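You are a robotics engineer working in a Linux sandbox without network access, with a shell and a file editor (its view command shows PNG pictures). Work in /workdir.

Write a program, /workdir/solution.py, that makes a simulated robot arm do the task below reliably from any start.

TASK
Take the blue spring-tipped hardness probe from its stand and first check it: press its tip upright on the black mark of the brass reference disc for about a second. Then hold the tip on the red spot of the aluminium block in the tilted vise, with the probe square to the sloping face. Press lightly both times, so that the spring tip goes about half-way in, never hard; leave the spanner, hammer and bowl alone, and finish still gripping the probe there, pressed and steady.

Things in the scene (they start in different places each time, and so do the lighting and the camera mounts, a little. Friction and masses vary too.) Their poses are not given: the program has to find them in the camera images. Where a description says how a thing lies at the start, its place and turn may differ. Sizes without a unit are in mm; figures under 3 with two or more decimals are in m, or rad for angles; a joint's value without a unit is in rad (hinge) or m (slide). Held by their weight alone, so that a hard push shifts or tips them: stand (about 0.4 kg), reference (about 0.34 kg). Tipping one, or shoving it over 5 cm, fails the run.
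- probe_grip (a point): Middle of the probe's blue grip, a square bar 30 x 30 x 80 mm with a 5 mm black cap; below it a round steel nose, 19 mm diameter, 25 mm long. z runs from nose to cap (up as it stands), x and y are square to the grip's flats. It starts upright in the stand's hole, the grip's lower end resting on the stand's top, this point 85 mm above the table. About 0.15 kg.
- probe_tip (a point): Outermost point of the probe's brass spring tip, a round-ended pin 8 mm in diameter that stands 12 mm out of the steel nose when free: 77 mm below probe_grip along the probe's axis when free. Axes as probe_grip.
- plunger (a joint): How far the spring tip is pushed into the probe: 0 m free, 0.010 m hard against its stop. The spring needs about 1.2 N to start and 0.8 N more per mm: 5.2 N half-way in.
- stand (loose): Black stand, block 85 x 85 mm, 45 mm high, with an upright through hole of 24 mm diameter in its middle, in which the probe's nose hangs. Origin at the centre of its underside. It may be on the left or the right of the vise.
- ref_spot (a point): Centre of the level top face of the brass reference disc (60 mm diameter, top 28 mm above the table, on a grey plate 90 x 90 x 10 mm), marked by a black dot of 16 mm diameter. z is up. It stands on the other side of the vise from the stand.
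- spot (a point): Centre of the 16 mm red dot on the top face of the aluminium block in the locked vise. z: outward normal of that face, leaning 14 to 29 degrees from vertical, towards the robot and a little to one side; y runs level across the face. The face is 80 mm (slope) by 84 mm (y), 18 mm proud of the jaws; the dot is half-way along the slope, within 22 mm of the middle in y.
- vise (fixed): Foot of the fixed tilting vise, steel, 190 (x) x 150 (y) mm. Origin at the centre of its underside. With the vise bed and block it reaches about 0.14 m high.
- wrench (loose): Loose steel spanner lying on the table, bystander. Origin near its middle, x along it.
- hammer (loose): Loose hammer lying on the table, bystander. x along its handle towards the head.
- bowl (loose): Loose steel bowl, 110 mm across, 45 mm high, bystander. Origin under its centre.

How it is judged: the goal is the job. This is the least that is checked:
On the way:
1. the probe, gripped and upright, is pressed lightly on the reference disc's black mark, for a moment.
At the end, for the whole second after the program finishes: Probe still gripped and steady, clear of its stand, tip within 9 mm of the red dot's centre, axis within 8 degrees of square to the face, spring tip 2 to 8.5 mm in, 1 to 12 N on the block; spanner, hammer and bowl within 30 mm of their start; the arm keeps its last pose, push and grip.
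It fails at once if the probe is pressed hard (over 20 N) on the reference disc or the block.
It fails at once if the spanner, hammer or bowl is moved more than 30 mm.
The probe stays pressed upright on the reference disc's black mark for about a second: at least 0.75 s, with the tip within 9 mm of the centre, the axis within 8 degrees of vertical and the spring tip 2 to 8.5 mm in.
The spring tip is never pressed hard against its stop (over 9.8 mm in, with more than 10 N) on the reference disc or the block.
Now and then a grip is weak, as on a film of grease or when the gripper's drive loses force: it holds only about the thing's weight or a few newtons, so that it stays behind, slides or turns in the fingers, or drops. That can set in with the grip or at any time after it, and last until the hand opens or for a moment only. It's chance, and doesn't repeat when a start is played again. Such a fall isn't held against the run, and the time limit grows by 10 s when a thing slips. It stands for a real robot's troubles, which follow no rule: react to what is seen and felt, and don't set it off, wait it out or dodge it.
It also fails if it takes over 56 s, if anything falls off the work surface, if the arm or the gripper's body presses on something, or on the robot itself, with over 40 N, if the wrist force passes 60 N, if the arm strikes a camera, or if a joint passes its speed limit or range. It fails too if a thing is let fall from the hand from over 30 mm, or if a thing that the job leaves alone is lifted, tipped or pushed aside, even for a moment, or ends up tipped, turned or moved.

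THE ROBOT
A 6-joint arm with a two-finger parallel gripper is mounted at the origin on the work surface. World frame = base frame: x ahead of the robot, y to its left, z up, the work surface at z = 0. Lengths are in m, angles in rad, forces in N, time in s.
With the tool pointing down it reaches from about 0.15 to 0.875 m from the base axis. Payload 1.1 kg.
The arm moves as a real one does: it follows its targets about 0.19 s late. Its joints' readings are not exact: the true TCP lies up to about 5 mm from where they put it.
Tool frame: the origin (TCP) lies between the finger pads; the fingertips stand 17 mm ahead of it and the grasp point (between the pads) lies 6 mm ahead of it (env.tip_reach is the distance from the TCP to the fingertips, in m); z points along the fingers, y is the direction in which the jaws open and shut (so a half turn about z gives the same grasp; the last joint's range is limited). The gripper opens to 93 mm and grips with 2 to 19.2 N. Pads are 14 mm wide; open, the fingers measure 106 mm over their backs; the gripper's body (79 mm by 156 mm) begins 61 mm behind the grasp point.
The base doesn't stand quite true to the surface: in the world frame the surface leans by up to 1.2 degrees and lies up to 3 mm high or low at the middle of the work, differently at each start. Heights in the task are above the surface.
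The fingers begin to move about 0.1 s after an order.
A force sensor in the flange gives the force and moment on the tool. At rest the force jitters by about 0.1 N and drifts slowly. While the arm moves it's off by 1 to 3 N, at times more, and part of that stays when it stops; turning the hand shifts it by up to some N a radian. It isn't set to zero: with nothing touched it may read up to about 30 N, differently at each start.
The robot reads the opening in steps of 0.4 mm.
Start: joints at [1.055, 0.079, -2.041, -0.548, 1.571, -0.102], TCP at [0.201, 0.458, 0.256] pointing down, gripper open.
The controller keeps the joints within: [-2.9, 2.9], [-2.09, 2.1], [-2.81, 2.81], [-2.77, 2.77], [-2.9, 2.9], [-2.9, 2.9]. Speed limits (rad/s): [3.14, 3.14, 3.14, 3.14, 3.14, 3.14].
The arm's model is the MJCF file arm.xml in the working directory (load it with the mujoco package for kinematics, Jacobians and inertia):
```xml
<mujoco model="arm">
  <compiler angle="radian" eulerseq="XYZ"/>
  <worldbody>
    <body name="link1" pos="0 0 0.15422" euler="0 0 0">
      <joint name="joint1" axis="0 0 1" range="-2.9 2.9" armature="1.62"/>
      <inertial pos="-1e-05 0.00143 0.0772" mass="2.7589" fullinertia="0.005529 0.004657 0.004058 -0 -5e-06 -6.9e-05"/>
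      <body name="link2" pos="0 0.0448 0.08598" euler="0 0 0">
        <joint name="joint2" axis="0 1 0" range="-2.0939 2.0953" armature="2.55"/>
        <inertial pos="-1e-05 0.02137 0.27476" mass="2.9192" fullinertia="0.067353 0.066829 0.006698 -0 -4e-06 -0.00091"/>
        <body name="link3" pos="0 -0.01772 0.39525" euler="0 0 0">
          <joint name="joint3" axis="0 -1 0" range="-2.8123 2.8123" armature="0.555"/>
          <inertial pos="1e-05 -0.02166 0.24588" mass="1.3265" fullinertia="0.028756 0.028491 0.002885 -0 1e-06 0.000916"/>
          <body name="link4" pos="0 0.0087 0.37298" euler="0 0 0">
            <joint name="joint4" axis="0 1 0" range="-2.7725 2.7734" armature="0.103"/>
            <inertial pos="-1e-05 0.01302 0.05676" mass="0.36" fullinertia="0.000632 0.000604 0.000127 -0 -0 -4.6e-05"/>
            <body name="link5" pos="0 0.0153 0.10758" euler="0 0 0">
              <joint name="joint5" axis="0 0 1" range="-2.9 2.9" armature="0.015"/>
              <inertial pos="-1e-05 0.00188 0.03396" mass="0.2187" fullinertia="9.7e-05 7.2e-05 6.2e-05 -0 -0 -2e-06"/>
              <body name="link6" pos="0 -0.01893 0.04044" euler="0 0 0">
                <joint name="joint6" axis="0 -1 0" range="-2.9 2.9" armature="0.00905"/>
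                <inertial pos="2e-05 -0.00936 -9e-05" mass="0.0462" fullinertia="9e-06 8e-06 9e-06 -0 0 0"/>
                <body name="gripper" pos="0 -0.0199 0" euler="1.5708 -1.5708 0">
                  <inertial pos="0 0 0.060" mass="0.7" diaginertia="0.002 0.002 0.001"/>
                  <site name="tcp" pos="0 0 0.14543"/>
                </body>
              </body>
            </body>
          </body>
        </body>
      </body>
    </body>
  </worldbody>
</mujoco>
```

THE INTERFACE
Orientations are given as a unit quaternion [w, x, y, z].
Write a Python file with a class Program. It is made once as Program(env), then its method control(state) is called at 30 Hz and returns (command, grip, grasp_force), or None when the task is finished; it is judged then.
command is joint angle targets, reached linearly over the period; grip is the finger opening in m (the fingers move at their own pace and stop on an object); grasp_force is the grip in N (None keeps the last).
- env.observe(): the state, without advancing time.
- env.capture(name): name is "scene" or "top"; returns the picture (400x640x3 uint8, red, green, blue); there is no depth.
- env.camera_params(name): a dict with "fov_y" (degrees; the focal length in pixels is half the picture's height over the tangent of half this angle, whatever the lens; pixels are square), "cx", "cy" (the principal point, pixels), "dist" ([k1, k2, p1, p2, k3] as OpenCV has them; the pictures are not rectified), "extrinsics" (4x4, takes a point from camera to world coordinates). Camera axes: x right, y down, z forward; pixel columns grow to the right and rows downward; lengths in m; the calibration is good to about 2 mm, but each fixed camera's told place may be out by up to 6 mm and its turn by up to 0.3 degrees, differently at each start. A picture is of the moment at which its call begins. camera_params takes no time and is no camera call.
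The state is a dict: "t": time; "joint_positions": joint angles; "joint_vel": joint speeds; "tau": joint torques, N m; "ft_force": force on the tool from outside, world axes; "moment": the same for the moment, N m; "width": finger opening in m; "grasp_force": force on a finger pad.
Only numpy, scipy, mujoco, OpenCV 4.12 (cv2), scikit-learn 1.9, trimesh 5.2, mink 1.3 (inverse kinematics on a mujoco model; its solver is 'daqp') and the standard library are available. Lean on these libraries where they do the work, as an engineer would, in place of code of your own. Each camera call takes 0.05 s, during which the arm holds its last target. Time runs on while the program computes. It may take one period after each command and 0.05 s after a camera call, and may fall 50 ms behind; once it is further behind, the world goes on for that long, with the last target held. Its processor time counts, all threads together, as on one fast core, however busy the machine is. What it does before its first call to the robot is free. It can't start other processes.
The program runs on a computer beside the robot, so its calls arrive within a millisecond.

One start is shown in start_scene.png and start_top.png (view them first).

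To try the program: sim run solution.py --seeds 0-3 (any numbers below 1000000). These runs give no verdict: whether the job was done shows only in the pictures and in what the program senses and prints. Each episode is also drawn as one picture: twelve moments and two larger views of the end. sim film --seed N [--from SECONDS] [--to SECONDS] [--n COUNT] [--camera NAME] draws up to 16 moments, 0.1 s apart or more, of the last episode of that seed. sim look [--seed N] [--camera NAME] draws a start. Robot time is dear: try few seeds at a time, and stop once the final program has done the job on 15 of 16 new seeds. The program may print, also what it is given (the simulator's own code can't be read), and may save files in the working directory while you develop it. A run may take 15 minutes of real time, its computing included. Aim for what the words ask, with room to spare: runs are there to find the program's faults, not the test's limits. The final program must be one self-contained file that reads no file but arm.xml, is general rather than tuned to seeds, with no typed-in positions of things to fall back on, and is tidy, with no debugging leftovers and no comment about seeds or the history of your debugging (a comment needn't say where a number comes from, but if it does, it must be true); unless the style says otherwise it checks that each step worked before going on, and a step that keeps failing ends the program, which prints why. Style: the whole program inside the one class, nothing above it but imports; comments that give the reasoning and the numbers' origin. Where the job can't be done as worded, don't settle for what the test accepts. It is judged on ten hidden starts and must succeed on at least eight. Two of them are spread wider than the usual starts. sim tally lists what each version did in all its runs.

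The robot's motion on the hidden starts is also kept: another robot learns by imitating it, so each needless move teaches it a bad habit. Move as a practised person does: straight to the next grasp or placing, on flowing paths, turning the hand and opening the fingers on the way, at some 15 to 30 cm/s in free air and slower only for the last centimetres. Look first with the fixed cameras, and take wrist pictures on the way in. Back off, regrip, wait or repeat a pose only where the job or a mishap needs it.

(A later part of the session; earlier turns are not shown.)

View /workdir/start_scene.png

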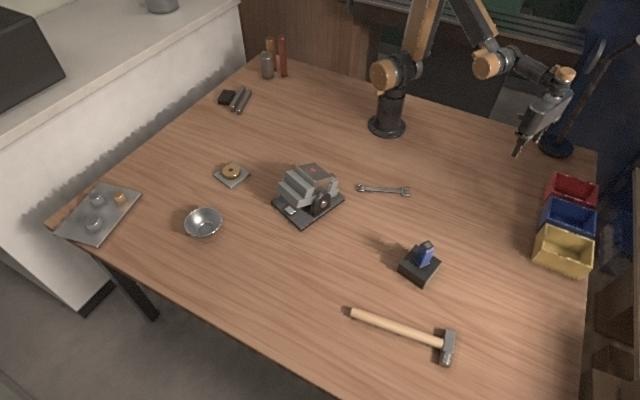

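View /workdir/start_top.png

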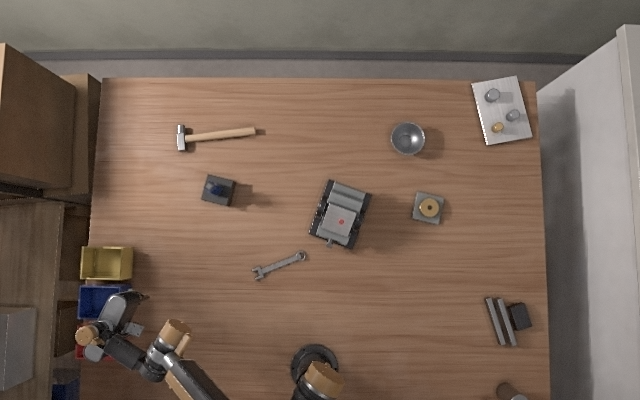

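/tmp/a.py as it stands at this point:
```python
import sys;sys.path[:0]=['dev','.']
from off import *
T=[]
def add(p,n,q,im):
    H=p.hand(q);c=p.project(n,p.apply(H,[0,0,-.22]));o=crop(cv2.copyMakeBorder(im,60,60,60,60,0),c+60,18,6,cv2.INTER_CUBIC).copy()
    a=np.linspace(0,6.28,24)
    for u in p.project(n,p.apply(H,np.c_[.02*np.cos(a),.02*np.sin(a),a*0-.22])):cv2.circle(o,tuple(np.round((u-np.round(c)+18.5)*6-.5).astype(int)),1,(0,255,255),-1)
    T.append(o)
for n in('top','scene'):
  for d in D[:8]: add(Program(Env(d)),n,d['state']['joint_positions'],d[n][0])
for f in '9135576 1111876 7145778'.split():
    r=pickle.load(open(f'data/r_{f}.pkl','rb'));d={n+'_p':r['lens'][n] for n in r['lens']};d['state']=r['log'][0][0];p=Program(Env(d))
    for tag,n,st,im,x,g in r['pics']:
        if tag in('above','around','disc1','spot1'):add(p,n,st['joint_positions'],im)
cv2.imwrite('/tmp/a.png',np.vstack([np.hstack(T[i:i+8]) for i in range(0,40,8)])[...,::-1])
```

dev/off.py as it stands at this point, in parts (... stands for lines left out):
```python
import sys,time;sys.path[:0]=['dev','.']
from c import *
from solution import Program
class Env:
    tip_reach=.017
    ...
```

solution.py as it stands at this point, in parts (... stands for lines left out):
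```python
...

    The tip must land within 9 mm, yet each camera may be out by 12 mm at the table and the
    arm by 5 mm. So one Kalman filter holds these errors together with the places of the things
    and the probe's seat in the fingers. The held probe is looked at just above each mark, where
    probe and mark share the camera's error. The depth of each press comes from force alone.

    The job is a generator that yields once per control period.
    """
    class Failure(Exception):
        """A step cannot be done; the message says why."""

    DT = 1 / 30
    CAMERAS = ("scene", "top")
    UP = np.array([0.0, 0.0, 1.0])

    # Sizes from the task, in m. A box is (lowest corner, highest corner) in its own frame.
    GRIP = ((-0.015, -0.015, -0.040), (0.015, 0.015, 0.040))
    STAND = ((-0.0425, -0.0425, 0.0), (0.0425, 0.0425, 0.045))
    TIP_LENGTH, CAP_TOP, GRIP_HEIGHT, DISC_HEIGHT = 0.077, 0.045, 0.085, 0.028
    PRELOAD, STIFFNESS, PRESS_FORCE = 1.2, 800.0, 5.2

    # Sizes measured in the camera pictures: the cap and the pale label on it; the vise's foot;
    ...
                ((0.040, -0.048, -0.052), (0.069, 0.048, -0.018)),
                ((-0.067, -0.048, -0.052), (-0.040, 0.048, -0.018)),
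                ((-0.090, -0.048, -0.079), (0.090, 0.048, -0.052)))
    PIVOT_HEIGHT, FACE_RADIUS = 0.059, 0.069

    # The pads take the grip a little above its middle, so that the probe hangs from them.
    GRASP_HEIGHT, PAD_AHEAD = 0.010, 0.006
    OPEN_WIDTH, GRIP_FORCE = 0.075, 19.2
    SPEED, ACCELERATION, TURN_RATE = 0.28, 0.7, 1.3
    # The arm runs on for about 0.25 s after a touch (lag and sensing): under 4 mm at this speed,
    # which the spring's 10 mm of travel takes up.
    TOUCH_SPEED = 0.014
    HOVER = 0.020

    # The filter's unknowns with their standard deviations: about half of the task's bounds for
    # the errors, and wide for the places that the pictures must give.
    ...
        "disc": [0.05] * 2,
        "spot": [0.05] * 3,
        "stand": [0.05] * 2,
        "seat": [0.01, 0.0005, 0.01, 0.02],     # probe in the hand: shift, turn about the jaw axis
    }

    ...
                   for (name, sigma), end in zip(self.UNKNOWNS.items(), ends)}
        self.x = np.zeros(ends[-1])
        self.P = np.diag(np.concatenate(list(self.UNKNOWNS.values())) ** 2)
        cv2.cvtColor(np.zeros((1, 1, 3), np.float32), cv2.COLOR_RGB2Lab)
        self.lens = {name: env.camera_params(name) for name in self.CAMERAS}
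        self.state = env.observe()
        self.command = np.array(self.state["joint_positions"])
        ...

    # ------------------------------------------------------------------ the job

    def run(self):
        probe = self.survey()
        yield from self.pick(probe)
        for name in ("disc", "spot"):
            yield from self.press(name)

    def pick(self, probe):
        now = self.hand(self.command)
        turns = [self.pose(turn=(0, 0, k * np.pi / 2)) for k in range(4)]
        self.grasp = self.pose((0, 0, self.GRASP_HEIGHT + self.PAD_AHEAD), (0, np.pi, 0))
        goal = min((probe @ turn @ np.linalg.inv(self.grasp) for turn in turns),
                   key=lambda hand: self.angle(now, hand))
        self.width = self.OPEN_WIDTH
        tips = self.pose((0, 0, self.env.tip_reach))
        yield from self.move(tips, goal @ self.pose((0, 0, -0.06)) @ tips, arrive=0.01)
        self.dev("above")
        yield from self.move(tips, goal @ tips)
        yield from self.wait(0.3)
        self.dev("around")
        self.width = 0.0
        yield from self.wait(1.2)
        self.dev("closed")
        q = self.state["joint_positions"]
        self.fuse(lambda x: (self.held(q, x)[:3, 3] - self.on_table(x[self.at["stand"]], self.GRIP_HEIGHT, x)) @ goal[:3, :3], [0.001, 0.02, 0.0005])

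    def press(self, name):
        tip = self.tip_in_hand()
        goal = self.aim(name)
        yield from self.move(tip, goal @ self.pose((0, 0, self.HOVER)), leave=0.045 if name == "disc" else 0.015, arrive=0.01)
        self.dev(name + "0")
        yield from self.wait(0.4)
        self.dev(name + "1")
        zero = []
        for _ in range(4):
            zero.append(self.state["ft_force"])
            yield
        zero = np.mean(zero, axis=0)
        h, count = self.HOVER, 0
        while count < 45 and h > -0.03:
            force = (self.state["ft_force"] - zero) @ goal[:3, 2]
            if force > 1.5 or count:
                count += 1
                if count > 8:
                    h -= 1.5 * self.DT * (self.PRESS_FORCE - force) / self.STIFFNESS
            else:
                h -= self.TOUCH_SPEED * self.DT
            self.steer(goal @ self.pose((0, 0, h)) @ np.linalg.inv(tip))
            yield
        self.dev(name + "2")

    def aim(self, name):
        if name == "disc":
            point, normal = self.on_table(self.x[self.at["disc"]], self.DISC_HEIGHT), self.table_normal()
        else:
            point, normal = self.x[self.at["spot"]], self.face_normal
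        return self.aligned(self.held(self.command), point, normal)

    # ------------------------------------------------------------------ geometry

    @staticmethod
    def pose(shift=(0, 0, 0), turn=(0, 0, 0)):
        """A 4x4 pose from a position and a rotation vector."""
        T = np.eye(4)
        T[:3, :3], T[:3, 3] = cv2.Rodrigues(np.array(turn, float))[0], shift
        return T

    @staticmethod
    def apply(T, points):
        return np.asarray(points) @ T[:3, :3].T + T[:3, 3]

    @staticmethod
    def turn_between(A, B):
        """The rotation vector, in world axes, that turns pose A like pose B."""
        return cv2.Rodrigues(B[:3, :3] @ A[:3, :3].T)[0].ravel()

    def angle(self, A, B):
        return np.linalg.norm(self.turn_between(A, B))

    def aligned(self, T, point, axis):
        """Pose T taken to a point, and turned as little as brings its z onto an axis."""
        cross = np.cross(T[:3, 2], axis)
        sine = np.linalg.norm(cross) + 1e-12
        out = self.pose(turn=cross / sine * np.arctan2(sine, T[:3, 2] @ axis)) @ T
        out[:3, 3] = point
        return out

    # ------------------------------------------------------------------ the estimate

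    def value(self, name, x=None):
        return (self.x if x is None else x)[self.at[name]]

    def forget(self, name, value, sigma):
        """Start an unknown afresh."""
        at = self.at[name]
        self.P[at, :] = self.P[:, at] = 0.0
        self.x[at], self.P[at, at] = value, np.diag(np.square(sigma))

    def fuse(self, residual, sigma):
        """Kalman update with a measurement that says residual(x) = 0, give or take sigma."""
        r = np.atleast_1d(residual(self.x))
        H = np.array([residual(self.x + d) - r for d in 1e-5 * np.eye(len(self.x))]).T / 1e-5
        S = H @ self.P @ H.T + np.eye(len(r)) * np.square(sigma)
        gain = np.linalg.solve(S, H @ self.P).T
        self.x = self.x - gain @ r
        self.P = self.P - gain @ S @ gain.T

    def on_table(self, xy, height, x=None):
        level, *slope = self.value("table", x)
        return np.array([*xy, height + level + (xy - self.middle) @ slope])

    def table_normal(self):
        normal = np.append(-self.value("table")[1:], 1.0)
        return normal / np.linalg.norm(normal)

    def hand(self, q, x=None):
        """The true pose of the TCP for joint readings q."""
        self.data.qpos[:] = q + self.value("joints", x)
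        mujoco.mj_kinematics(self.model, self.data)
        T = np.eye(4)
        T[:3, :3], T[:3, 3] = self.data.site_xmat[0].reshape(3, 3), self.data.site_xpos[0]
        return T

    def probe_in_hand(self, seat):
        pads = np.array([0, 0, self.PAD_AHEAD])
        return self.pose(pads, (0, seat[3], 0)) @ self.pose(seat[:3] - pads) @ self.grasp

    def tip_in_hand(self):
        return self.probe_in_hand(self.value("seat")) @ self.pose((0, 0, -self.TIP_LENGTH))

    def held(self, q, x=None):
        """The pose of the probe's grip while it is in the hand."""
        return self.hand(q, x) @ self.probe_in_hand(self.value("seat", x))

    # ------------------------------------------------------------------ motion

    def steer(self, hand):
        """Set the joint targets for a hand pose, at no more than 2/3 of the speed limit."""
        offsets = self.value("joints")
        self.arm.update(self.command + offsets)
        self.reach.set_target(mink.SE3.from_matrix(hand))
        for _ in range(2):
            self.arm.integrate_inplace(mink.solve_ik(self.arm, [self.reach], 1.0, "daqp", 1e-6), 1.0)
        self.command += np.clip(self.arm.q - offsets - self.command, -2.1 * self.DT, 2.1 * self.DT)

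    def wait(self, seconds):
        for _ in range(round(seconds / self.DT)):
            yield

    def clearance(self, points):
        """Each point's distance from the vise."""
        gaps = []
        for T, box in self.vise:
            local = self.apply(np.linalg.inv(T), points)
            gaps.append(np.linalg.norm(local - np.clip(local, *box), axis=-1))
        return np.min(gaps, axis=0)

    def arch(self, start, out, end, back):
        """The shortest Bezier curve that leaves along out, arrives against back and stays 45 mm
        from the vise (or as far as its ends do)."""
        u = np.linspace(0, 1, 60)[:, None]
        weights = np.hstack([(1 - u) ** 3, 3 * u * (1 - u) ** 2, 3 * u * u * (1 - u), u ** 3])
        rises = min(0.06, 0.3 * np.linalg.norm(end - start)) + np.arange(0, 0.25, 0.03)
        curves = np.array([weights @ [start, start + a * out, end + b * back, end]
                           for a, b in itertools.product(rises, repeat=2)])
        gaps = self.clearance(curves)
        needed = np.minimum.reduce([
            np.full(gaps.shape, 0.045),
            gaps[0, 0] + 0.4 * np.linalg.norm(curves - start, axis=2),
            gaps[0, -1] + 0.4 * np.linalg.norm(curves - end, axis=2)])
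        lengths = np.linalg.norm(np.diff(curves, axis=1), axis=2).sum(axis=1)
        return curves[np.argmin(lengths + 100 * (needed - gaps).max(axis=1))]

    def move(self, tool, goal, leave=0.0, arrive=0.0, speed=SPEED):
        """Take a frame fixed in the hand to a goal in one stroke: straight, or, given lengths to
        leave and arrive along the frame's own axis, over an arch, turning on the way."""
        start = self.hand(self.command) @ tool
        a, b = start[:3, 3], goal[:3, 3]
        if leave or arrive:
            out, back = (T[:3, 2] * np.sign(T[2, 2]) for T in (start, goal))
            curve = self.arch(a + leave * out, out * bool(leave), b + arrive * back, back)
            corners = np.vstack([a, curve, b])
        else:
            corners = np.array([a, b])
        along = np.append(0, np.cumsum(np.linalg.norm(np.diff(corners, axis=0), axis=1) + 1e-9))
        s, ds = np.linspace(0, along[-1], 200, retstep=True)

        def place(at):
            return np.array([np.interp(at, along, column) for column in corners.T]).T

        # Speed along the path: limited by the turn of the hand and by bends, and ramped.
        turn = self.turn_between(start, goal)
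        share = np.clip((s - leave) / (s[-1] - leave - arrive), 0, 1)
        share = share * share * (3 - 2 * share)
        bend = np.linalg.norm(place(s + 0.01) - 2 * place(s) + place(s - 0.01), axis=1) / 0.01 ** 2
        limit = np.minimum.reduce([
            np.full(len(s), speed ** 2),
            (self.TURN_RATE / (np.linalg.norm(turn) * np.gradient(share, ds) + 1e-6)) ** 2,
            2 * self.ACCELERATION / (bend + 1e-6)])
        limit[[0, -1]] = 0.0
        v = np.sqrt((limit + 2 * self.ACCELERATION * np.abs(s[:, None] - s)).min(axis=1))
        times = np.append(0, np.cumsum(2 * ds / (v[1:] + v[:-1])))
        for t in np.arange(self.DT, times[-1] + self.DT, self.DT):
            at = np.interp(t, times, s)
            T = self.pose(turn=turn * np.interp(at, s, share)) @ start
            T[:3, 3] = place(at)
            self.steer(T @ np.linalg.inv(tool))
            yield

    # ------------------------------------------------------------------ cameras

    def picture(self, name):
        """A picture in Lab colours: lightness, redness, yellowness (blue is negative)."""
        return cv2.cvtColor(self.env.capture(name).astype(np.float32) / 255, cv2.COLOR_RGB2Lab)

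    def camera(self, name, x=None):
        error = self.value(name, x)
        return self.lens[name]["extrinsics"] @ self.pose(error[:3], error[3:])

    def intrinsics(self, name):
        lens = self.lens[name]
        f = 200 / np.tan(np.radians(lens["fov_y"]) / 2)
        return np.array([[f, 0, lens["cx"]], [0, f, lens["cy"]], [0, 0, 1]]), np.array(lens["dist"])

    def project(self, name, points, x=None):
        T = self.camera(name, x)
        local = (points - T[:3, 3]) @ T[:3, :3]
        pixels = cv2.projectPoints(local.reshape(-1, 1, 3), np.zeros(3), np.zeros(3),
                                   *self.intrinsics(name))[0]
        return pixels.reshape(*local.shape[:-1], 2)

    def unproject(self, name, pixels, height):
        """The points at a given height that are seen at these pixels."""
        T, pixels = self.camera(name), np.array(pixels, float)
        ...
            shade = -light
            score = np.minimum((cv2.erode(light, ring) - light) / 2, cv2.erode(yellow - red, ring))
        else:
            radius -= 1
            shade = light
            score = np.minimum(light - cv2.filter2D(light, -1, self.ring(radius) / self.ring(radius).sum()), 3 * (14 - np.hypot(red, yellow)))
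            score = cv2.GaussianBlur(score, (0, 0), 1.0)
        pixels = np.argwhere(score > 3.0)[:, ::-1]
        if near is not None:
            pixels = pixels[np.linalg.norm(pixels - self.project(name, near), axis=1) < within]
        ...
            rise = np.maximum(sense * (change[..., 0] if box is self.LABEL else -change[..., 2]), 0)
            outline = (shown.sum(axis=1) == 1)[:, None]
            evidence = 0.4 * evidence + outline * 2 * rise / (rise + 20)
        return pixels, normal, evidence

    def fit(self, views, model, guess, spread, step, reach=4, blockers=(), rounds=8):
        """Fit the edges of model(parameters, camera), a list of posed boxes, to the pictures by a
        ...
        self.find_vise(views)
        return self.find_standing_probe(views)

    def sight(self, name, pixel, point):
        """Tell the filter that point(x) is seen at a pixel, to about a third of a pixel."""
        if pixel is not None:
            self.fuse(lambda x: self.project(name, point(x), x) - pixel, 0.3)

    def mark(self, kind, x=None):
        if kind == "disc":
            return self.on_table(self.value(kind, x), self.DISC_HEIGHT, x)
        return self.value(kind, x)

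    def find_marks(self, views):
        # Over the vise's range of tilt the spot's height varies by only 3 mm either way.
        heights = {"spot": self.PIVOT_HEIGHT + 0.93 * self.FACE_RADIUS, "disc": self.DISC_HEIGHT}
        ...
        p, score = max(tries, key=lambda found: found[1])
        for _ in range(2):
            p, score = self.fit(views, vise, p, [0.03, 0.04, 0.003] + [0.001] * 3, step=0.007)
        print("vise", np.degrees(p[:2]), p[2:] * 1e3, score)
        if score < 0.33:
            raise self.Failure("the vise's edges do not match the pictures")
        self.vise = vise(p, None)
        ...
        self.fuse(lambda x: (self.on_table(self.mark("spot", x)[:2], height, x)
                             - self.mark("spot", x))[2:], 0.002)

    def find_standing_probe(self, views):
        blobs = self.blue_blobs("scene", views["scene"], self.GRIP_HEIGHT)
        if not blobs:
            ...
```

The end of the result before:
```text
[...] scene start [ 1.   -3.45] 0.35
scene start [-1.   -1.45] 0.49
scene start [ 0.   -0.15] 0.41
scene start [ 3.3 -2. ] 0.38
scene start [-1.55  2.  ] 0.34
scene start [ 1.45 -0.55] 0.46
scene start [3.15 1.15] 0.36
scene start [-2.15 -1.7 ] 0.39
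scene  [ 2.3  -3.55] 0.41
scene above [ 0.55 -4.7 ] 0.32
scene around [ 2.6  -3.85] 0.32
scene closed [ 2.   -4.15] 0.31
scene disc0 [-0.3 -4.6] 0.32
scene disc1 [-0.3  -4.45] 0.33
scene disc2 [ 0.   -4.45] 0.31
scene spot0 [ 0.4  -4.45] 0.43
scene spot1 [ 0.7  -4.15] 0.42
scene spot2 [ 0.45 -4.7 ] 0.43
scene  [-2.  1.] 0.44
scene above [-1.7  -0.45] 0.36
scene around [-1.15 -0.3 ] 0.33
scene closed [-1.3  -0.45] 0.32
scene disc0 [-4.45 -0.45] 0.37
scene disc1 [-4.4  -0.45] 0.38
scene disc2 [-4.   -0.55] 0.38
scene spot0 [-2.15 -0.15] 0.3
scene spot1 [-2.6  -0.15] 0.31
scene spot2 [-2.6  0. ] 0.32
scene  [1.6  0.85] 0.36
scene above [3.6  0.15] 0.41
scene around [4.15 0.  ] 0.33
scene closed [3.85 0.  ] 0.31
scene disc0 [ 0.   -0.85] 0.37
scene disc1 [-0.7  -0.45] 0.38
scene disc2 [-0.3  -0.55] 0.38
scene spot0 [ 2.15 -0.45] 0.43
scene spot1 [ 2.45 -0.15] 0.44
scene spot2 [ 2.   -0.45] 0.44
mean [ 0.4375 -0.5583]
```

```bash
cd /workdir; cp solution.py dev/v1.py; cat > /tmp/ed.py <<'E'
s=open('dev/v1.py').read()
def between(a,b,new):
    global s
    i=s.index(a);j=s.index(b,i) if b else len(s);s=s[:i]+new+s[j:]
def rep(a,b):
    global s
    assert s.count(a)==1,a;s=s.replace(a,b)
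rep('''and the probe's seat in the fingers. The held probe is looked at just above each mark, where
    probe and mark share the camera's error. The depth of each press comes from force alone.
''','''and the probe's seat in the fingers. Hand and probe are looked at on the way in to each goal,
    where they share the camera's error with it. The depth of a press comes from force alone.
''')
rep('''    DT = 1 / 30
''','''    class Mishap(Exception):
        """The probe slipped, fell or met something; a fresh grip may put it right."""

    DT = 1 / 30
''')
rep('''    STAND = ((-0.0425, -0.0425, 0.0), (0.0425, 0.0425, 0.045))
    TIP_LENGTH, CAP_TOP, GRIP_HEIGHT, DISC_HEIGHT = 0.077, 0.045, 0.085, 0.028
''','''    NOSE = ((-0.008, -0.008, -0.065), (0.008, 0.008, -0.040))       # stands in for the round nose
    TIP_LENGTH, CAP_TOP = 0.077, 0.045
    GRIP_HEIGHT, STAND_HEIGHT, DISC_HEIGHT = 0.085, 0.045, 0.028
''')
rep('''0.059, 0.069
''','''0.059, 0.069
    # Also from the pictures, in the tool frame: the orange cover on top of the wrist (radius, z of
    # its two rims), and boxes round the shut fingers and the hand, which hide parts of the probe.
    COVER_RADIUS, COVER_RIMS = 0.017, (-0.220, -0.206)
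    HAND = (((-0.010, 0.0151, -0.055), (0.010, 0.024, 0.019)),
            ((-0.010, -0.024, -0.055), (0.010, -0.0151, 0.019)),
            ((-0.025, -0.080, -0.120), (0.025, 0.080, -0.048)))
''')
rep('''    OPEN_WIDTH, GRIP_FORCE = 0.075, 19.2
''','''    GRIP_FORCE = 19.2
''')
rep('''    HOVER = 0.020
''','''    # The slow approach starts this far out: some four times the error in a mark's height.
    HOVER = 0.014
''')
rep('''        "seat": [0.01, 0.0005, 0.01, 0.02],     #''','''        "seat": [0.01, 0.0005, 0.01, 0.015],    #''')
rep('''        cv2.cvtColor(np.zeros((1, 1, 3), np.float32), cv2.COLOR_RGB2Lab)
''','''        self.holding = False
        # OpenCV builds its Lab tables on first use; here that costs no robot time.
        cv2.cvtColor(np.zeros((1, 1, 3), np.float32), cv2.COLOR_RGB2Lab)
''')
between('    def run(self):','    # ------------------------------------------------------------------ geometry','''    def run(self):
        probe = self.survey()
        marks = ["disc", "spot"]
        for attempt in range(5):
            try:
                if attempt:
                    probe = yield from self.recover()
                yield from self.pick(probe)
                while marks:
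                    yield from self.press(marks[0])
                    marks.pop(0)
                return
            except self.Mishap as mishap:
                print(f"At {self.state['t']:.1f} s {mishap}.")
        raise self.Failure("five tries at gripping the probe all ended in a mishap")

    def pick(self, probe):
        """Grip the probe by two flats, and check the grip by its width and force."""
        standing = probe[2, 2] > 0.8
        probe, self.grasp = self.choose_grasp(probe, standing)
        stand = self.mark("stand")
        pads = self.pose((0, 0, self.PAD_AHEAD))

        def place(x=None):
            """The probe's position moves with whatever the filter learns about the cameras."""
            return probe[:3, 3] + self.mark("stand", x) - stand

        def goal():
            return self.pose(place() - probe[:3, 3]) @ probe @ np.linalg.inv(self.grasp) @ pads

        # 20 mm to spare on each side at the stand; less on the table, where things may be near.
        self.width = 0.070 if standing else 0.052
        if np.linalg.norm((goal() - self.hand(self.command))[:2, 3]) < 0.02:
            yield from self.move(pads, goal)
        else:
            yield from self.move(pads, goal, arrive=0.05 * self.UP, glance=self.look_at_hand)
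        yield from self.settle()
        self.width = 0.0
        for _ in range(30):
            yield from self.wait(self.DT)
            if self.state["grasp_force"] > 0.8 * self.GRIP_FORCE and self.state["width"] < 0.032:
                break
        yield from self.wait(0.1)
        if abs(self.state["width"] - 0.030) > 0.003:
            raise self.Mishap("the fingers did not close on the grip's flats")
        if self.state["grasp_force"] < 0.5 * self.GRIP_FORCE:
            raise self.Mishap("the fingers closed too weakly")
        self.holding = True

        # Closing centres the probe between the pads but leaves it in place in the other two axes.
        q, axes = self.state["joint_positions"], goal()[:3, :3]
        self.forget("seat", 0.0, self.UNKNOWNS["seat"] * np.array([1, 1, 1, 1 if standing else 6]))
        self.fuse(lambda x: (self.held(q, x)[:3, 3] - place(x)) @ axes,
                  [0.0012, 0.02, 0.0006] if standing else [0.004, 0.02, 0.004])
        if not standing:
            # Rise above the vise first: standing the probe up swings the hand about.
            above = self.pose((0.22 - probe[2, 3]) * self.UP) @ self.hand(self.command)
            yield from self.move(np.eye(4), lambda: above)

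    def choose_grasp(self, probe, standing):
        """Of the probe's four like poses, the one to grip, and its pose in the hand. A standing
        probe is taken from above; a fallen one at 45 degrees from the cap's end, so that the hand
        leans no more than that either when picking or when pressing."""
        pads, options = self.pose((0, 0, self.PAD_AHEAD)), []
        now = self.hand(self.command)
        for k, lean in itertools.product(range(4), [0] if standing else [-np.pi / 4, np.pi / 4]):
            like = probe @ self.pose(turn=(0, 0, k * np.pi / 2))
            grasp = (pads @ self.pose(turn=(0, np.pi + lean, 0))
                     @ self.pose((0, 0, -self.GRASP_HEIGHT * standing)))
            hand = like @ np.linalg.inv(grasp)
            options.append((self.angle(now, hand) + 20 * hand[2, 2], like, grasp))
        return min(options, key=lambda option: option[0])[1:]

    def carry(self, kind):
        """Bring the tip to hover squarely over a mark, looking at the probe on the way in."""
        start = self.hand(self.command) @ self.tip_in_hand()
        facing = self.facing_camera(kind)

        def goal():
            """The goal for the tip as it was planned, made up for any slip seen since."""
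            return self.over(kind, facing, self.HOVER) @ np.linalg.inv(self.tip_in_hand()) @ tip

        # Leave straight: until the tip is 8 mm above the stand, or the spring is free.
        rise = max(0.012, self.mark("stand")[2] + 0.008 - start[2, 3])
        tip = self.tip_in_hand()
        yield from self.move(tip, goal, rise * (start[:3, 2] if start[2, 2] > 0.8 else self.UP),
                             0.012 * facing[:3, 2], glance=self.look_at_probe)
        self.look_at_hand()
        self.look_at_probe()

    def facing_camera(self, kind):
        """The probe's pose on a mark, turned about its axis so that the scene camera looks
        between the fingers at a slant of 30 to 55 degrees: it then sees the grip, and any slide
        or turn of it. The bulky side of the hand, or its lean, points away from the camera."""
        normal = self.face_normal if kind == "spot" else self.table_normal()
        T = self.aligned(self.held(self.command), self.mark(kind), normal)
        x, y, _ = (self.camera("scene")[:3, 3] - T[:3, 3]) @ T[:3, :3]
        front = 1 if self.tip_in_hand()[2, 0] > 0.35 else -1
        bearing = np.arctan2(front * y, front * x)
        slant = np.copysign(np.clip(abs(bearing), np.radians(30), np.radians(55)), bearing)
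        return T @ self.pose(turn=(0, 0, bearing - slant))

    def over(self, kind, facing, height):
        """The tip's pose at a height over a mark, turned as little as may be from a given pose."""
        normal = self.face_normal if kind == "spot" else self.table_normal()
        return self.aligned(facing, self.mark(kind) + height * normal, normal)

    def press(self, kind):
        """Press on a mark, and see in a picture that the probe really stands on it squarely."""
        yield from self.carry(kind)
        for _ in range(3):
            goal = self.over(kind, self.held(self.command), 0.0)
            height, zero = yield from self.touch(goal, -0.020)
            force = yield from self.hold(goal, height, zero, 1.1 if kind == "disc" else 0.7)
            seen = self.look_at_probe()
            tip = self.tip_from(goal)
            miss, lean = np.hypot(*tip[:2, 3]), np.degrees(np.arccos(min(tip[2, 2], 1.0)))
            print(f"On the {kind}: {force:.1f} N, {1000 * miss:.1f} mm and {lean:.1f} degrees off"
                  f"{'' if seen else ' (not confirmed by the camera)'}.")
            # About half of the 9 mm and 8 degrees allowed; the rest is for the estimate's error.
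            if miss < 0.0045 and lean < 4.0:
                # The touch also tells the mark's height as the arm finds it.
                q, depth = self.state["joint_positions"], (force - self.PRELOAD) / self.STIFFNESS
                end = (0, 0, depth - self.TIP_LENGTH)
                self.fuse(lambda x: (self.apply(self.held(q, x), end) - self.mark(kind, x))
                          @ goal[:3, 2:3], 0.0012)
                return
            yield from self.back_off(self.HOVER + 0.005)
        raise self.Failure(f"three presses all ended off the {kind}")

    def tip_from(self, goal):
        """The free tip's present pose, seen from a goal pose."""
        return np.linalg.inv(goal) @ self.hand(self.state["joint_positions"]) @ self.tip_in_hand()

    def touch(self, goal, lowest):
        """Line up on a goal's axis and creep down it until something is felt, or the tip is sent
        to the lowest height. Returns the height it was sent to and the force sensor's zero."""
        tip = self.tip_in_hand()
        start = self.hand(self.command) @ tip
        hover = goal @ self.pose((0, 0, self.HOVER))
        if np.linalg.norm((start - hover)[:3, 3]) > 0.007 or self.angle(start, hover) > 0.1:
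            yield from self.move(tip, lambda: hover)
            start = hover
        offset, turn = self.apply(np.linalg.inv(goal), start[:3, 3]), self.turn_between(goal, start)
        height, readings = offset[2], []
        for count in itertools.count(1):
            # The last sideways correction is taken up over the first third of a second.
            left = 1 - self.ease(count / 10)
            height -= self.TOUCH_SPEED * self.DT
            self.steer(goal @ self.pose((*left * offset[:2], height), left * turn @ goal[:3, :3])
                       @ np.linalg.inv(tip))
            yield from self.wait(self.DT)
            readings.append(self.state["ft_force"] @ goal[:3, 2])
            # The sensor's offset changes with each fast move, so its zero is taken while creeping,
            # from readings old enough to be free of the touch. Touching steps the force by 1.2 N.
            if count >= 10:
                zero = np.median(readings[-26:-6])
                if min(readings[-3:]) - zero > 1.0 or height < lowest:
                    return height, zero

    def hold(self, goal, height, zero, seconds):
        """Hold the spring half-way in, steadily, for a time. Returns the force."""
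        untip = np.linalg.inv(self.tip_in_hand())
        touched = self.tip_from(goal)[2, 3]
        forces, steady = [], []
        for _ in range(round((seconds + 3.0) / self.DT)):
            now = self.tip_from(goal)[2, 3]
            forces.append(self.state["ft_force"] @ goal[:3, 2] - zero)
            force = np.mean(forces[-4:])
            # The spring's rate says how far it is from where the arm is now to the wanted force.
            # Aiming there, rather than summing up force errors, is stable whatever the arm's lag.
            wanted = now - (self.PRESS_FORCE - forces[-1]) / self.STIFFNESS
            gain = 0.08 if len(steady) > 6 else 0.3
            height += max(gain * (wanted - height), -self.TOUCH_SPEED * self.DT)
            steady = steady + [now] if abs(force - self.PRESS_FORCE) < 1.2 else []
            if len(steady) * self.DT >= seconds and np.ptp(steady[-12:]) < 0.0006:
                return np.mean(forces[-10:])
            # Travel that the spring does not account for is the probe sliding up the fingers.
            if touched - now - max(force - self.PRELOAD, 0) / self.STIFFNESS > 0.007:
                raise self.Mishap("the probe slid in the fingers under the press")
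            self.steer(goal @ self.pose((0, 0, height)) @ untip)
            yield from self.wait(self.DT)
        raise self.Mishap("the press would not come to rest")

    def back_off(self, distance):
        tip = self.tip_in_hand()
        goal = self.hand(self.command) @ tip @ self.pose((0, 0, distance))
        yield from self.move(tip, lambda: goal)

    # ------------------------------------------------------------------ mishaps

    def recover(self):
        """Get the hand open and the probe at rest. Returns the probe's pose."""
        if self.holding:
            return (yield from self.put_back())
        self.width = 0.070 if self.grasp[2, 2] < -0.8 else 0.052
        yield from self.wait(0.5)
        probe = self.find_in_stand()
        if probe is not None:
            return probe
        # Draw the hand up and in, so that the top camera sees past it to the whole table.
        now = self.hand(self.command)
        aside = self.aligned(now, (*0.24 * now[:2, 3] / np.hypot(*now[:2, 3]), 0.26), -self.UP)
        yield from self.move(np.eye(4), lambda: aside, max(0.005, 0.18 - now[2, 3]) * self.UP)
        yield from self.settle()
        probe = self.find_in_stand()
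        return self.find_fallen_probe() if probe is None else probe

    def put_back(self):
        """Stand the probe in its hole, the one place where the hand can open and grip anew."""
        yield from self.carry("stand")
        centre = self.over("stand", self.held(self.command), 0.0)
        seated = self.GRIP_HEIGHT - self.TIP_LENGTH - self.STAND_HEIGHT
        # The nose has 2.5 mm of play. If it lands on the rim, feel round the estimate.
        ring = [0.0035 * np.array([np.cos(a), np.sin(a), 0]) for a in np.arange(5) * 0.8 * np.pi]
        for offset in [np.zeros(3), *ring]:
            # The thin pin enters freely, so the creeping can start 12 mm lower.
            goal = centre @ self.pose(offset - 0.012 * self.UP)
            yield from self.touch(goal, seated + 0.010)
            if self.tip_from(centre)[2, 3] < seated + 0.012:
                yield from self.settle()
                probe = self.aligned(self.held(self.command), self.standing(0), self.table_normal())
                self.holding, self.width = False, 0.070
                yield from self.wait(0.5)
                if self.find_in_stand() is None:
                    raise self.Mishap("the probe did not stay in its stand")
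                return probe
            yield from self.back_off(0.012)
        raise self.Failure("the probe would not go back into its stand")

''')
rep('''    def aligned(self''','''    @staticmethod
    def ease(u):
        """A smooth step from 0 to 1."""
        u = np.clip(u, 0, 1)
        return u * u * (3 - 2 * u)

    def aligned(self''')
rep('''    def hand(self, q''','''    def mark(self, kind, x=None):
        """The red spot, the disc's black dot, or the mouth of the stand's hole."""
        if kind == "spot":
            return self.value(kind, x)
        height = self.DISC_HEIGHT if kind == "disc" else self.STAND_HEIGHT
        return self.on_table(self.value(kind, x), height, x)

    def standing(self, z, x=None):
        """The point z along the probe's axis when it stands in its hole."""
        return self.mark("stand", x) + (self.GRIP_HEIGHT - self.STAND_HEIGHT + z) * self.table_normal(x)

    def hand(self, q''')
rep('''    def table_normal(self):
        normal = np.append(-self.value("table")[1:], 1.0)''','''    def table_normal(self, x=None):
        normal = np.append(-self.value("table", x)[1:], 1.0)''')
between('''    def mark(self, kind, x=None):
        if kind == "disc"''','    def find_marks','')
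between('    def steer(','    def clearance','''    def solve(self, hand, q, steps):
        """The joint readings that give a hand pose, by steps of inverse kinematics from q."""
        offsets = self.value("joints")
        self.arm.update(np.clip(q + offsets, *self.model.jnt_range.T))
        self.reach.set_target(mink.SE3.from_matrix(hand))
        for _ in range(steps):
            step = mink.solve_ik(self.arm, [self.reach], 1.0, "daqp", damping=1e-6)
            self.arm.integrate_inplace(step, min(1.0, 0.3 / (np.abs(step).max() + 1e-9)))
        return self.arm.q - offsets

    def posture(self, hand):
        """Joint readings for a far-off pose. The search starts with the wrist pointing down and
        its last joint already turned, the way round that keeps it within its range."""
        q = self.command.copy()
        q[0], q[3], q[4] = np.arctan2(hand[1, 3], hand[0, 3]), np.pi / 2 - q[1] + q[2], np.pi / 2
        q[5] = 0.0
        q[5] = -self.turn_between(self.hand(q), self.aligned(hand, hand[:3, 3], -self.UP))[2]
        return self.solve(hand, q, 12)

    def steer(self, hand):
        """Set the joint targets for a hand pose, well inside their ranges and speed limits."""
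        wanted = np.clip(self.solve(hand, self.command, 2), *0.99 * self.model.jnt_range.T)
        self.command += np.clip(wanted - self.command, -2.2 * self.DT, 2.2 * self.DT)

    def wait(self, seconds):
        """Let time pass. All of it passes here, so here the fingers are watched for a loss."""
        for _ in range(round(seconds / self.DT)):
            yield
            if self.holding and self.state["width"] < 0.022:
                self.holding = False
                raise self.Mishap("the probe left the fingers")

    def settle(self):
        """Wait until the arm is within 3 mm of its target; it makes up the rest in the 0.1 s that
        the fingers take to start."""
        for _ in range(20):
            yield from self.wait(self.DT)
            lag = self.hand(self.command) - self.hand(self.state["joint_positions"])
            if np.linalg.norm(lag[:3, 3]) < 0.003:
                break

''')
between('    def arch(','    # ------------------------------------------------------------------ cameras','''    def arch(self, start, leave, end, arrive):
        """The shortest Bezier curve that joins the straight ends of a path smoothly and stays
        40 mm from the vise (less near an end that is closer than that)."""
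        start, end = start + leave, end + arrive
        out, back = (v / (np.linalg.norm(v) + 1e-9) for v in (leave, arrive))
        u = np.linspace(0, 1, 50)[:, None]
        weights = np.hstack([(1 - u) ** 3, 3 * u * (1 - u) ** 2, 3 * u * u * (1 - u), u ** 3])
        rises = min(0.06, 0.3 * np.linalg.norm(end - start)) + np.arange(0, 0.25, 0.025)
        curves = np.array([weights @ [start, start + a * out, end + b * back, end]
                           for a, b in itertools.product(rises, repeat=2)])
        gaps = self.clearance(curves)
        needed = np.minimum(gaps[0, 0] + 0.2 * np.linalg.norm(curves - start, axis=2),
                            gaps[0, -1] + 0.2 * np.linalg.norm(curves - end, axis=2)).clip(max=0.04)
        lengths = np.linalg.norm(np.diff(curves, axis=1), axis=2).sum(axis=1)
        return curves[np.argmin(lengths + 100 * (needed - gaps).max(axis=1).clip(min=0))]

    def move(self, tool, goal, leave=np.zeros(3), arrive=np.zeros(3), glance=None):
        """Take a frame fixed in the hand to the pose goal() in one stroke: straight or, given
        straight ends to leave and arrive by, over an arch, turning on the way. glance() is called
        9 cm before the end, and any change that it makes to goal() is blended in."""
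        untool = np.linalg.inv(tool)
        start, end = self.hand(self.command) @ tool, goal()
        corners = [start[:3, 3], end[:3, 3]]
        if leave.any() or arrive.any():
            corners.insert(1, self.arch(corners[0], leave, corners[1], arrive))
        corners = np.vstack(corners)
        along = np.append(0, np.cumsum(np.linalg.norm(np.diff(corners, axis=0), axis=1) + 1e-9))
        s, ds = np.linspace(0, along[-1], 200, retstep=True)

        def place(at):
            return np.array([np.interp(at, along, column) for column in corners.T]).T

        # The hand turns as it would with the joints moving evenly, which keeps them in range.
        first, last = self.command.copy(), self.posture(end @ untool)
        straight = np.linalg.norm([leave, arrive], axis=1)
        share = self.ease((s - straight[0]) / (s[-1] - straight.sum()))
        turning = np.abs(last - first)[3:].max() * np.gradient(share, ds)

        # The speed along the path is limited by that turning and by bends, and then ramped.
        bend = np.linalg.norm(place(s + 0.01) - 2 * place(s) + place(s - 0.01), axis=1) / 0.01 ** 2
        limit = np.minimum((self.TURN_RATE / (turning + 1e-6)) ** 2,
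                           2 * self.ACCELERATION / (bend + 1e-6)).clip(max=self.SPEED ** 2)
        limit[[0, -1]] = 0.0
        speed = np.sqrt((limit + 2 * self.ACCELERATION * np.abs(s[:, None] - s)).min(axis=1))
        times = np.append(0, np.cumsum(2 * ds / (speed[1:] + speed[:-1])))

        shift, turn, seen_at = np.zeros(3), np.zeros(3), 0.0
        zero = self.state["ft_force"]
        for at in np.interp(np.arange(self.DT, times[-1] + self.DT, self.DT), times, s):
            if glance and at > s[-1] - 0.09:
                glance()
                shift, turn = (goal() - end)[:3, 3], self.turn_between(end, goal())
                glance, seen_at = None, at
            blend = self.ease((at - seen_at) / (s[-1] - seen_at + 1e-9))
            T = self.hand(first + np.interp(at, s, share) * (last - first)) @ tool
            T = self.pose(turn=blend * turn) @ T
            T[:3, 3] = place(at) + blend * shift
            self.steer(T @ untool)
            yield from self.wait(self.DT)
            # Motion, turning and the end of a press together shift the reading by about 10 N.
            if np.linalg.norm(self.state["ft_force"] - zero) > 20.0:
                self.steer(self.pose(0.01 * self.UP) @ self.hand(self.state["joint_positions"]))
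                yield from self.wait(0.4)
                raise self.Mishap("the hand met something on its way")

''')
# dots
rep('''            radius -= 1
            shade = light
            score = np.minimum(light - cv2.filter2D(light, -1, self.ring(radius) / self.ring(radius).sum()), 3 * (14 - np.hypot(red, yellow)))
            score = cv2.GaussianBlur(score, (0, 0), 1.0)
''','''            # The label is grey, and the black rim round it is narrow.
            shade, radius = light, radius - 1
            rim = cv2.filter2D(light, -1, self.ring(radius) / self.ring(radius).sum())
            grey = 3 * (14 - np.hypot(red, yellow))
            score = cv2.GaussianBlur(np.minimum(light - rim, grey), (0, 0), 1.0)
''')
rep('''        return pixels, normal, evidence
''','''        # Samples that crowd together on a foreshortened edge count for less.
        spacing = np.linalg.norm(tangent, axis=1, keepdims=True)
        return pixels, normal, evidence * spacing / spacing.mean()
''')
between('    def find_standing_probe',None,'''    def probe_solids(self, T):
        return [(T, box) for box in (self.GRIP, self.CAP, self.LABEL)]

    def hand_solids(self, q):
        hand = self.hand(q)
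        return [(hand, box) for box in self.HAND]

    def fit_standing(self, views, blockers=()):
        """Fit the probe in its hole. Returns its pose as the scene camera sees it, and the score."""
        def probe(p, name):
            shift = self.camera(name)[:3, :2] @ (p[1:3] if name == "scene" else p[3:])
            return self.probe_solids(self.aligned(self.pose(turn=(0, 0, p[0])), centre + shift, up))

        centre, up = self.standing(0), self.table_normal()
        tries = []
        for yaw in np.arange(5) * np.pi / 10:
            p = [yaw, 0, 0, 0, 0]
            for slack in (0.003, 0.001):
                p, score = self.fit(views, probe, p, [0.12, slack, slack, 0.0005, 0.0005],
                                    step=0.004, blockers=blockers, rounds=6)
            tries.append((p, score))
        p, score = max(tries, key=lambda found: found[1])
        print("probe", [(round(np.degrees(a[0])), round(float(b), 2)) for a, b in tries], p[1:] * 1e3) #DBG
        return probe(p, "scene")[0][0], score

    def find_standing_probe(self, views):
        """The scene camera finds the blue flats; the top camera, which hardly sees them, pins
        down the label on the cap."""
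        # The flats that face the camera have their middle some 12 mm below the grip's, as seen.
        height = self.GRIP_HEIGHT - 0.012
        for blob in self.blue_blobs("scene", views["scene"], height):
            self.forget("stand", self.unproject("scene", blob.mean(axis=0), height)[:2], [0.05] * 2)
            label = self.find_dot("top", views["top"], "label", 0, self.standing(self.CAP_TOP), 7)
            self.sight("top", label, lambda x: self.standing(self.CAP_TOP, x))
            seen, score = self.fit_standing(views, self.vise)
            if score > 0.3:
                self.sight("scene", self.project("scene", seen[:3, 3]), lambda x: self.standing(0, x))
                return self.aligned(seen, self.standing(0), self.table_normal())
        raise self.Failure("the probe is not to be seen")

    def find_in_stand(self):
        """The probe's pose if it is in its hole, else None."""
        lab = self.picture("scene")
        seen, score = self.fit_standing({"scene": lab},
                                        self.vise + self.hand_solids(self.state["joint_positions"]))
        pixel = self.project("scene", self.standing(-0.03))
        blue = cv2.getRectSubPix(lab, (5, 5), tuple(pixel))[..., 2].mean() < -5
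        if blue and score > 0.38:
            return self.aligned(seen, self.standing(0), self.table_normal())
        return None

    def find_fallen_probe(self):
        """The pose of the probe where it lies, flat or propped on something."""
        views = {name: self.picture(name) for name in self.CAMERAS}
        blobs = {name: found[0] for name in self.CAMERAS
                 if (found := self.blue_blobs(name, views[name], 0.015))}
        if not blobs:
            raise self.Failure("the fallen probe is not to be seen within reach")
        height = 0.015
        if len(blobs) == 2:
            height = min(np.arange(0.015, 0.15, 0.003), key=lambda z: np.linalg.norm(np.subtract(
                *(self.unproject(name, blob.mean(axis=0), z) for name, blob in blobs.items()))))
        name = "top" if "top" in blobs else "scene"
        points = self.unproject(name, blobs[name], height)
        centre = points.mean(axis=0)
        x, y, _ = np.linalg.svd(points - centre, full_matrices=False)[2][0]

        def probe(p, name):
            heading, rise, roll, *shift = p
            T = (self.pose(centre + shift, (0, 0, heading))
                 @ self.pose(turn=(0, np.pi / 2 - rise, 0)) @ self.pose(turn=(0, 0, roll)))
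            return self.probe_solids(T) + [(T, self.NOSE)]

        tries = []
        for end, rise, roll in itertools.product((0, np.pi), (-0.35, 0, 0.35), (0, np.pi / 4)):
            p = [np.arctan2(y, x) + end, rise, roll, 0, 0, 0]
            for slack in (1.0, 0.5, 0.25):
                spread = slack * np.array([0.1, 0.15, 0.25, 0.004, 0.004, 0.004])
                p, score = self.fit(views, probe, p, spread, step=0.004, reach=6, blockers=self.vise)
            tries.append((p, score))
        p, score = max(tries, key=lambda found: found[1])
        print("fallen", centre, p.round(3), np.round([b for a, b in tries], 2)) #DBG
        if score < 0.35:
            raise self.Failure("the fallen probe's pose cannot be made out")
        return probe(p, None)[0][0]

    # ------------------------------------------------------------------ watching hand and probe

    def look_at_hand(self):
        """Find the wrist's orange cover from above: it ties the arm to the top camera."""
        q = self.env.observe()["joint_positions"]
        yellow = self.picture("top")[..., 2].copy()
        angles = np.linspace(0, 2 * np.pi, 48, endpoint=False)
        outward = np.column_stack([np.cos(angles), np.sin(angles)])
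        rims = self.project("top", self.apply(self.hand(q), [
            (*self.COVER_RADIUS * way, z) for z in self.COVER_RIMS for way in outward]))
        outline = rims[np.argmax(outward @ rims.T, axis=1)]
        shift = np.zeros(2)
        for step in (1.0, 0.15):
            shifts = shift + step * np.mgrid[-7:8, -7:8].reshape(2, -1).T
            inner, outer = (cv2.remap(yellow, np.float32(shifts[:, None] + outline + side * outward),
                                      None, cv2.INTER_LINEAR) for side in (-1, 1))
            rise = np.maximum(inner - outer, 0)
            scores = (rise / (rise + 10)).mean(axis=1)
            shift = shifts[np.argmax(scores)]

        def cover(x=None):
            return self.apply(self.hand(q, x), (0, 0, self.COVER_RIMS[0]))

        print("hand", shift.round(2), scores.max().round(2)) #DBG
        if scores.max() > 0.22:
            self.sight("top", self.project("top", cover()) + shift, cover, 0.6)

    def look_at_probe(self):
        """Find the held probe in the scene picture. Returns whether it could be made out."""
        q = self.env.observe()["joint_positions"]
        views = {"scene": self.picture("scene")}
        hand, seat = self.hand(q), self.value("seat").copy()
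        blockers, across = self.hand_solids(q) + self.vise, self.camera("scene")[:3, :2]

        def probe(p, name):
            slide, turn, *shift = p
            seated = self.probe_in_hand(seat + [0, 0, slide, turn])
            return self.probe_solids(self.pose(across @ shift) @ hand @ seated)

        def search(slide, turn):
            p = [slide, turn, 0, 0]
            for spread in ([0.005, 0.07, 0.002, 0.002], [0.001, 0.03, 0.001, 0.001]):
                p, score = self.fit(views, probe, p, spread, step=0.003, reach=6, blockers=blockers)
            return p, score

        def offset(p):
            return self.project("scene", probe(p, None)[0][0][:3, 3]) - expected

        expected = self.project("scene", self.held(q)[:3, 3])
        p, score = search(0, 0)
        if score < 0.42 or np.linalg.norm(offset(p)) > 2.0 or abs(p[1]) > 0.1:
            starts = itertools.product((-0.016, 0, 0.016), (-0.5, -0.25, 0, 0.25, 0.5))
            p, score = max((search(*start) for start in starts), key=lambda found: found[1])
        print("held", offset(p).round(2), np.degrees(p[1]).round(1), round(score, 2), (1e3 * seat).round(1)) #DBG
        if score < 0.33:
            return False
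        # More than the cameras' remaining error can explain: the probe has moved in the fingers.
        if np.linalg.norm(offset(p)) > 2.0 or abs(p[1]) > 0.1:
            print(f"At {self.state['t']:.1f} s the probe is seen to have shifted in the fingers.")
            self.forget("seat", seat + [0, 0, *p[:2]], [0.005, 0.0005, 0.02, 0.2])
        pixel = expected + offset(p)
        self.fuse(lambda x: self.value("seat", x)[3:] - seat[3] - p[1], 0.035)
        self.sight("scene", pixel, lambda x: self.held(q, x)[:3, 3], 0.45)
        return True
''')
rep('''    def sight(self, name, pixel, point):
        """Tell the filter that point(x) is seen at a pixel, to about a third of a pixel."""''','''    def sight(self, name, pixel, point, sigma=0.35):
        """Tell the filter that point(x) is seen at a pixel, if it was seen at all."""''')
rep('- pixel, 0.3)','- pixel, sigma)')
rep('p[2:] * 1e3, score)\n','p[2:] * 1e3, score) #DBG\n')
open('dev/main.py','w').write(s)
E
python /tmp/ed.py; sed -i 's/from solution import/from main import/' dev/off.py; OMP_NUM_THREADS=1 python dev/off.py | grep -v '^$'
```

```text
vise [-19.1534  23.8767] [18.2575  1.0155 -0.32   -0.2592] 0.4589635455912391
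probe [(21, 0.42), (34, 0.47), (39, 0.5), (42, 0.49), (48, 0.48)] [ 0.2483  0.8576  0.2505 -0.2195]
0 0.46 [ 0.4959 -0.1763  0.0842] [ 0.0008 -0.0005  0.0081] [-1.0467  3.5339 -0.4418 -2.7494 -0.9028  1.1809] 
vise [18.1669 19.3089] [-4.3855 -0.9233 -0.4825 -0.5899] 0.5522697531274096
probe [(19, 0.41), (32, 0.46), (33, 0.46), (41, 0.48), (51, 0.45)] [-0.1709 -1.2222 -0.2226 -0.4151]
1 0.42 [ 0.5515 -0.1877  0.0848] [-0.0003 -0.0014 -0.0001] [ 3.2381 -1.2502 -0.1754  0.6562  2.5328 -0.1301] 
vise [-16.4984  21.9361] [ 9.7152  0.3506 -0.0565 -1.509 ] 0.558027783120298
probe [(-1, 0.52), (4, 0.51), (30, 0.46), (61, 0.47), (87, 0.51)] [ 1.5562  4.4224  0.9068 -0.0594]
2 0.44 [ 0.4918 -0.3372  0.0799] [ 0.0001 -0.0005  0.0147] [-2.4835 -0.5665 -3.0025  0.64   -1.7013  1.1173] 
vise [ 3.0907 15.5699] [-2.8414  0.5948 -0.0085 -0.5821] 0.5561814803252579
probe [(-9, 0.46), (11, 0.42), (27, 0.41), (75, 0.43), (80, 0.46)] [-1.4904  0.7454 -0.1382  0.0489]
3 0.45 [0.5082 0.2358 0.0854] [-0.0003  0.0024  0.0042] [-0.7472 -1.2026 -1.1545  1.3908 -0.5566  0.4686] 
vise [-16.8833  21.5709] [-5.0776  1.0516 -0.2633 -0.045 ] 0.5291642367483074
probe [(0, 0.52), (1, 0.5), (36, 0.46), (76, 0.49), (87, 0.53)] [-3.2991 -1.6035  1.27    0.0272]
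4 0.47 [ 0.6212 -0.3071  0.085 ] [ 0.0005 -0.0004  0.0021] [ 0.4314  3.5997  2.5616 -2.9689  1.0765  0.8568] 
vise [-8.8723 13.3938] [-6.7454  1.1975 -0.3513 -0.8531] 0.5131367858540299
probe [(32, 0.51), (34, 0.52), (35, 0.51), (38, 0.5), (45, 0.47)] [-3.9816  1.9121  0.3744  0.0359]
5 0.47 [ 0.439  -0.2467  0.082 ] [-0.0001  0.0043  0.0078] [ 0.9507  1.2928  1.0835 -0.7867  1.7035  2.165 ] 
vise [-4.7158 26.1199] [ 4.7129  1.456  -0.2758 -0.4316] 0.4953669886351877
probe [(-4, 0.48), (5, 0.47), (41, 0.39), (79, 0.45), (81, 0.45)] [-0.8635 -5.4514  0.1209  0.1981]
6 0.46 [0.4554 0.4224 0.0885] [-0.0001 -0.0086  0.005 ] [ 0.4516 -1.12    0.0054  0.2971  0.3585  0.8405] 
vise [-10.8466  17.413 ] [15.6568  1.0229 -0.1625 -0.8123] 0.4806671101607524
probe [(-14, 0.49), (10, 0.43), (42, 0.43), (62, 0.47), (76, 0.49)] [ 2.1481 -1.2288 -0.0213 -0.4821]
7 0.45 [0.3938 0.2386 0.0866] [ 0.0004 -0.0007  0.008 ] [-1.8561  2.1538  0.2237 -1.1256 -2.118   0.6385] 
vise [10.9914 25.6815] [-4.7467  1.577   0.2285 -0.0112] 0.4997326698756627
probe [(17, 0.45), (24, 0.46), (28, 0.46), (40, 0.45), (76, 0.4)] [-1.5108  0.6853  0.1508  0.4064]
8 0.44 [0.4574 0.3181 0.0843] [-0.0003  0.0007 -0.0018] [ 0.2123 -2.3898 -0.6562  1.7724  0.2748 -0.5582] 
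vise [11.26   21.8858] [17.6942  1.1138  0.1435  0.7387] 0.520974418830288
probe [(3, 0.36), (31, 0.39), (44, 0.42), (48, 0.42), (59, 0.39)] [-2.6425 -3.5883 -0.0055  0.3437]
9 0.47 [0.4218 0.1546 0.0875] [ 0.0003 -0.0077  0.0022] [-1.3345  0.4958 -1.6913 -0.8152 -0.8532  1.07  ] 
vise [-13.9747  19.5028] [-16.0274   0.0882  -0.2617  -1.6397] 0.48829828380602
probe [(-7, 0.46), (4, 0.41), (33, 0.37), (71, 0.42), (75, 0.43)] [ 0.8572 -3.2853 -0.2245  0.1948]
10 0.47 [0.4408 0.1913 0.0869] [-0.0001 -0.0052  0.0061] [-1.0981 -0.4431  0.6752  0.2183 -0.6352  1.0371] 
vise [-18.9413  16.1928] [18.5833  1.2199 -0.518   0.9212] 0.5233199845691987
probe [(23, 0.56), (26, 0.58), (28, 0.58), (49, 0.53), (67, 0.51)] [ 0.2064 -1.7475  0.4647 -0.0644]
11 0.45 [ 0.4257 -0.3963  0.0865] [-0.0003 -0.0007 -0.0051] [ 1.0997 -0.9607 -0.0806  0.4973  0.9542 -0.6308] 
[[ 0.4021  0.9156 -0.0012  0.2007]
 [ 0.9156 -0.4021 -0.0022  0.4573]
 [-0.0025 -0.0003 -1.      0.2546]
 [ 0.      0.      0.      1.    ]] [ 3.0219  2.8608  3.0104  2.4319  2.5305  2.7441  3.0418  3.0398  3.0722  2.6476  2.5121  2.7617  1.9001  9.6057  5.5054  3.      3.      3.      3.      3.      3.
  4.0666  3.6327  3.6535  3.4974  2.2931  3.8017  4.0932 10.      0.5    10.     15.    ]
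```

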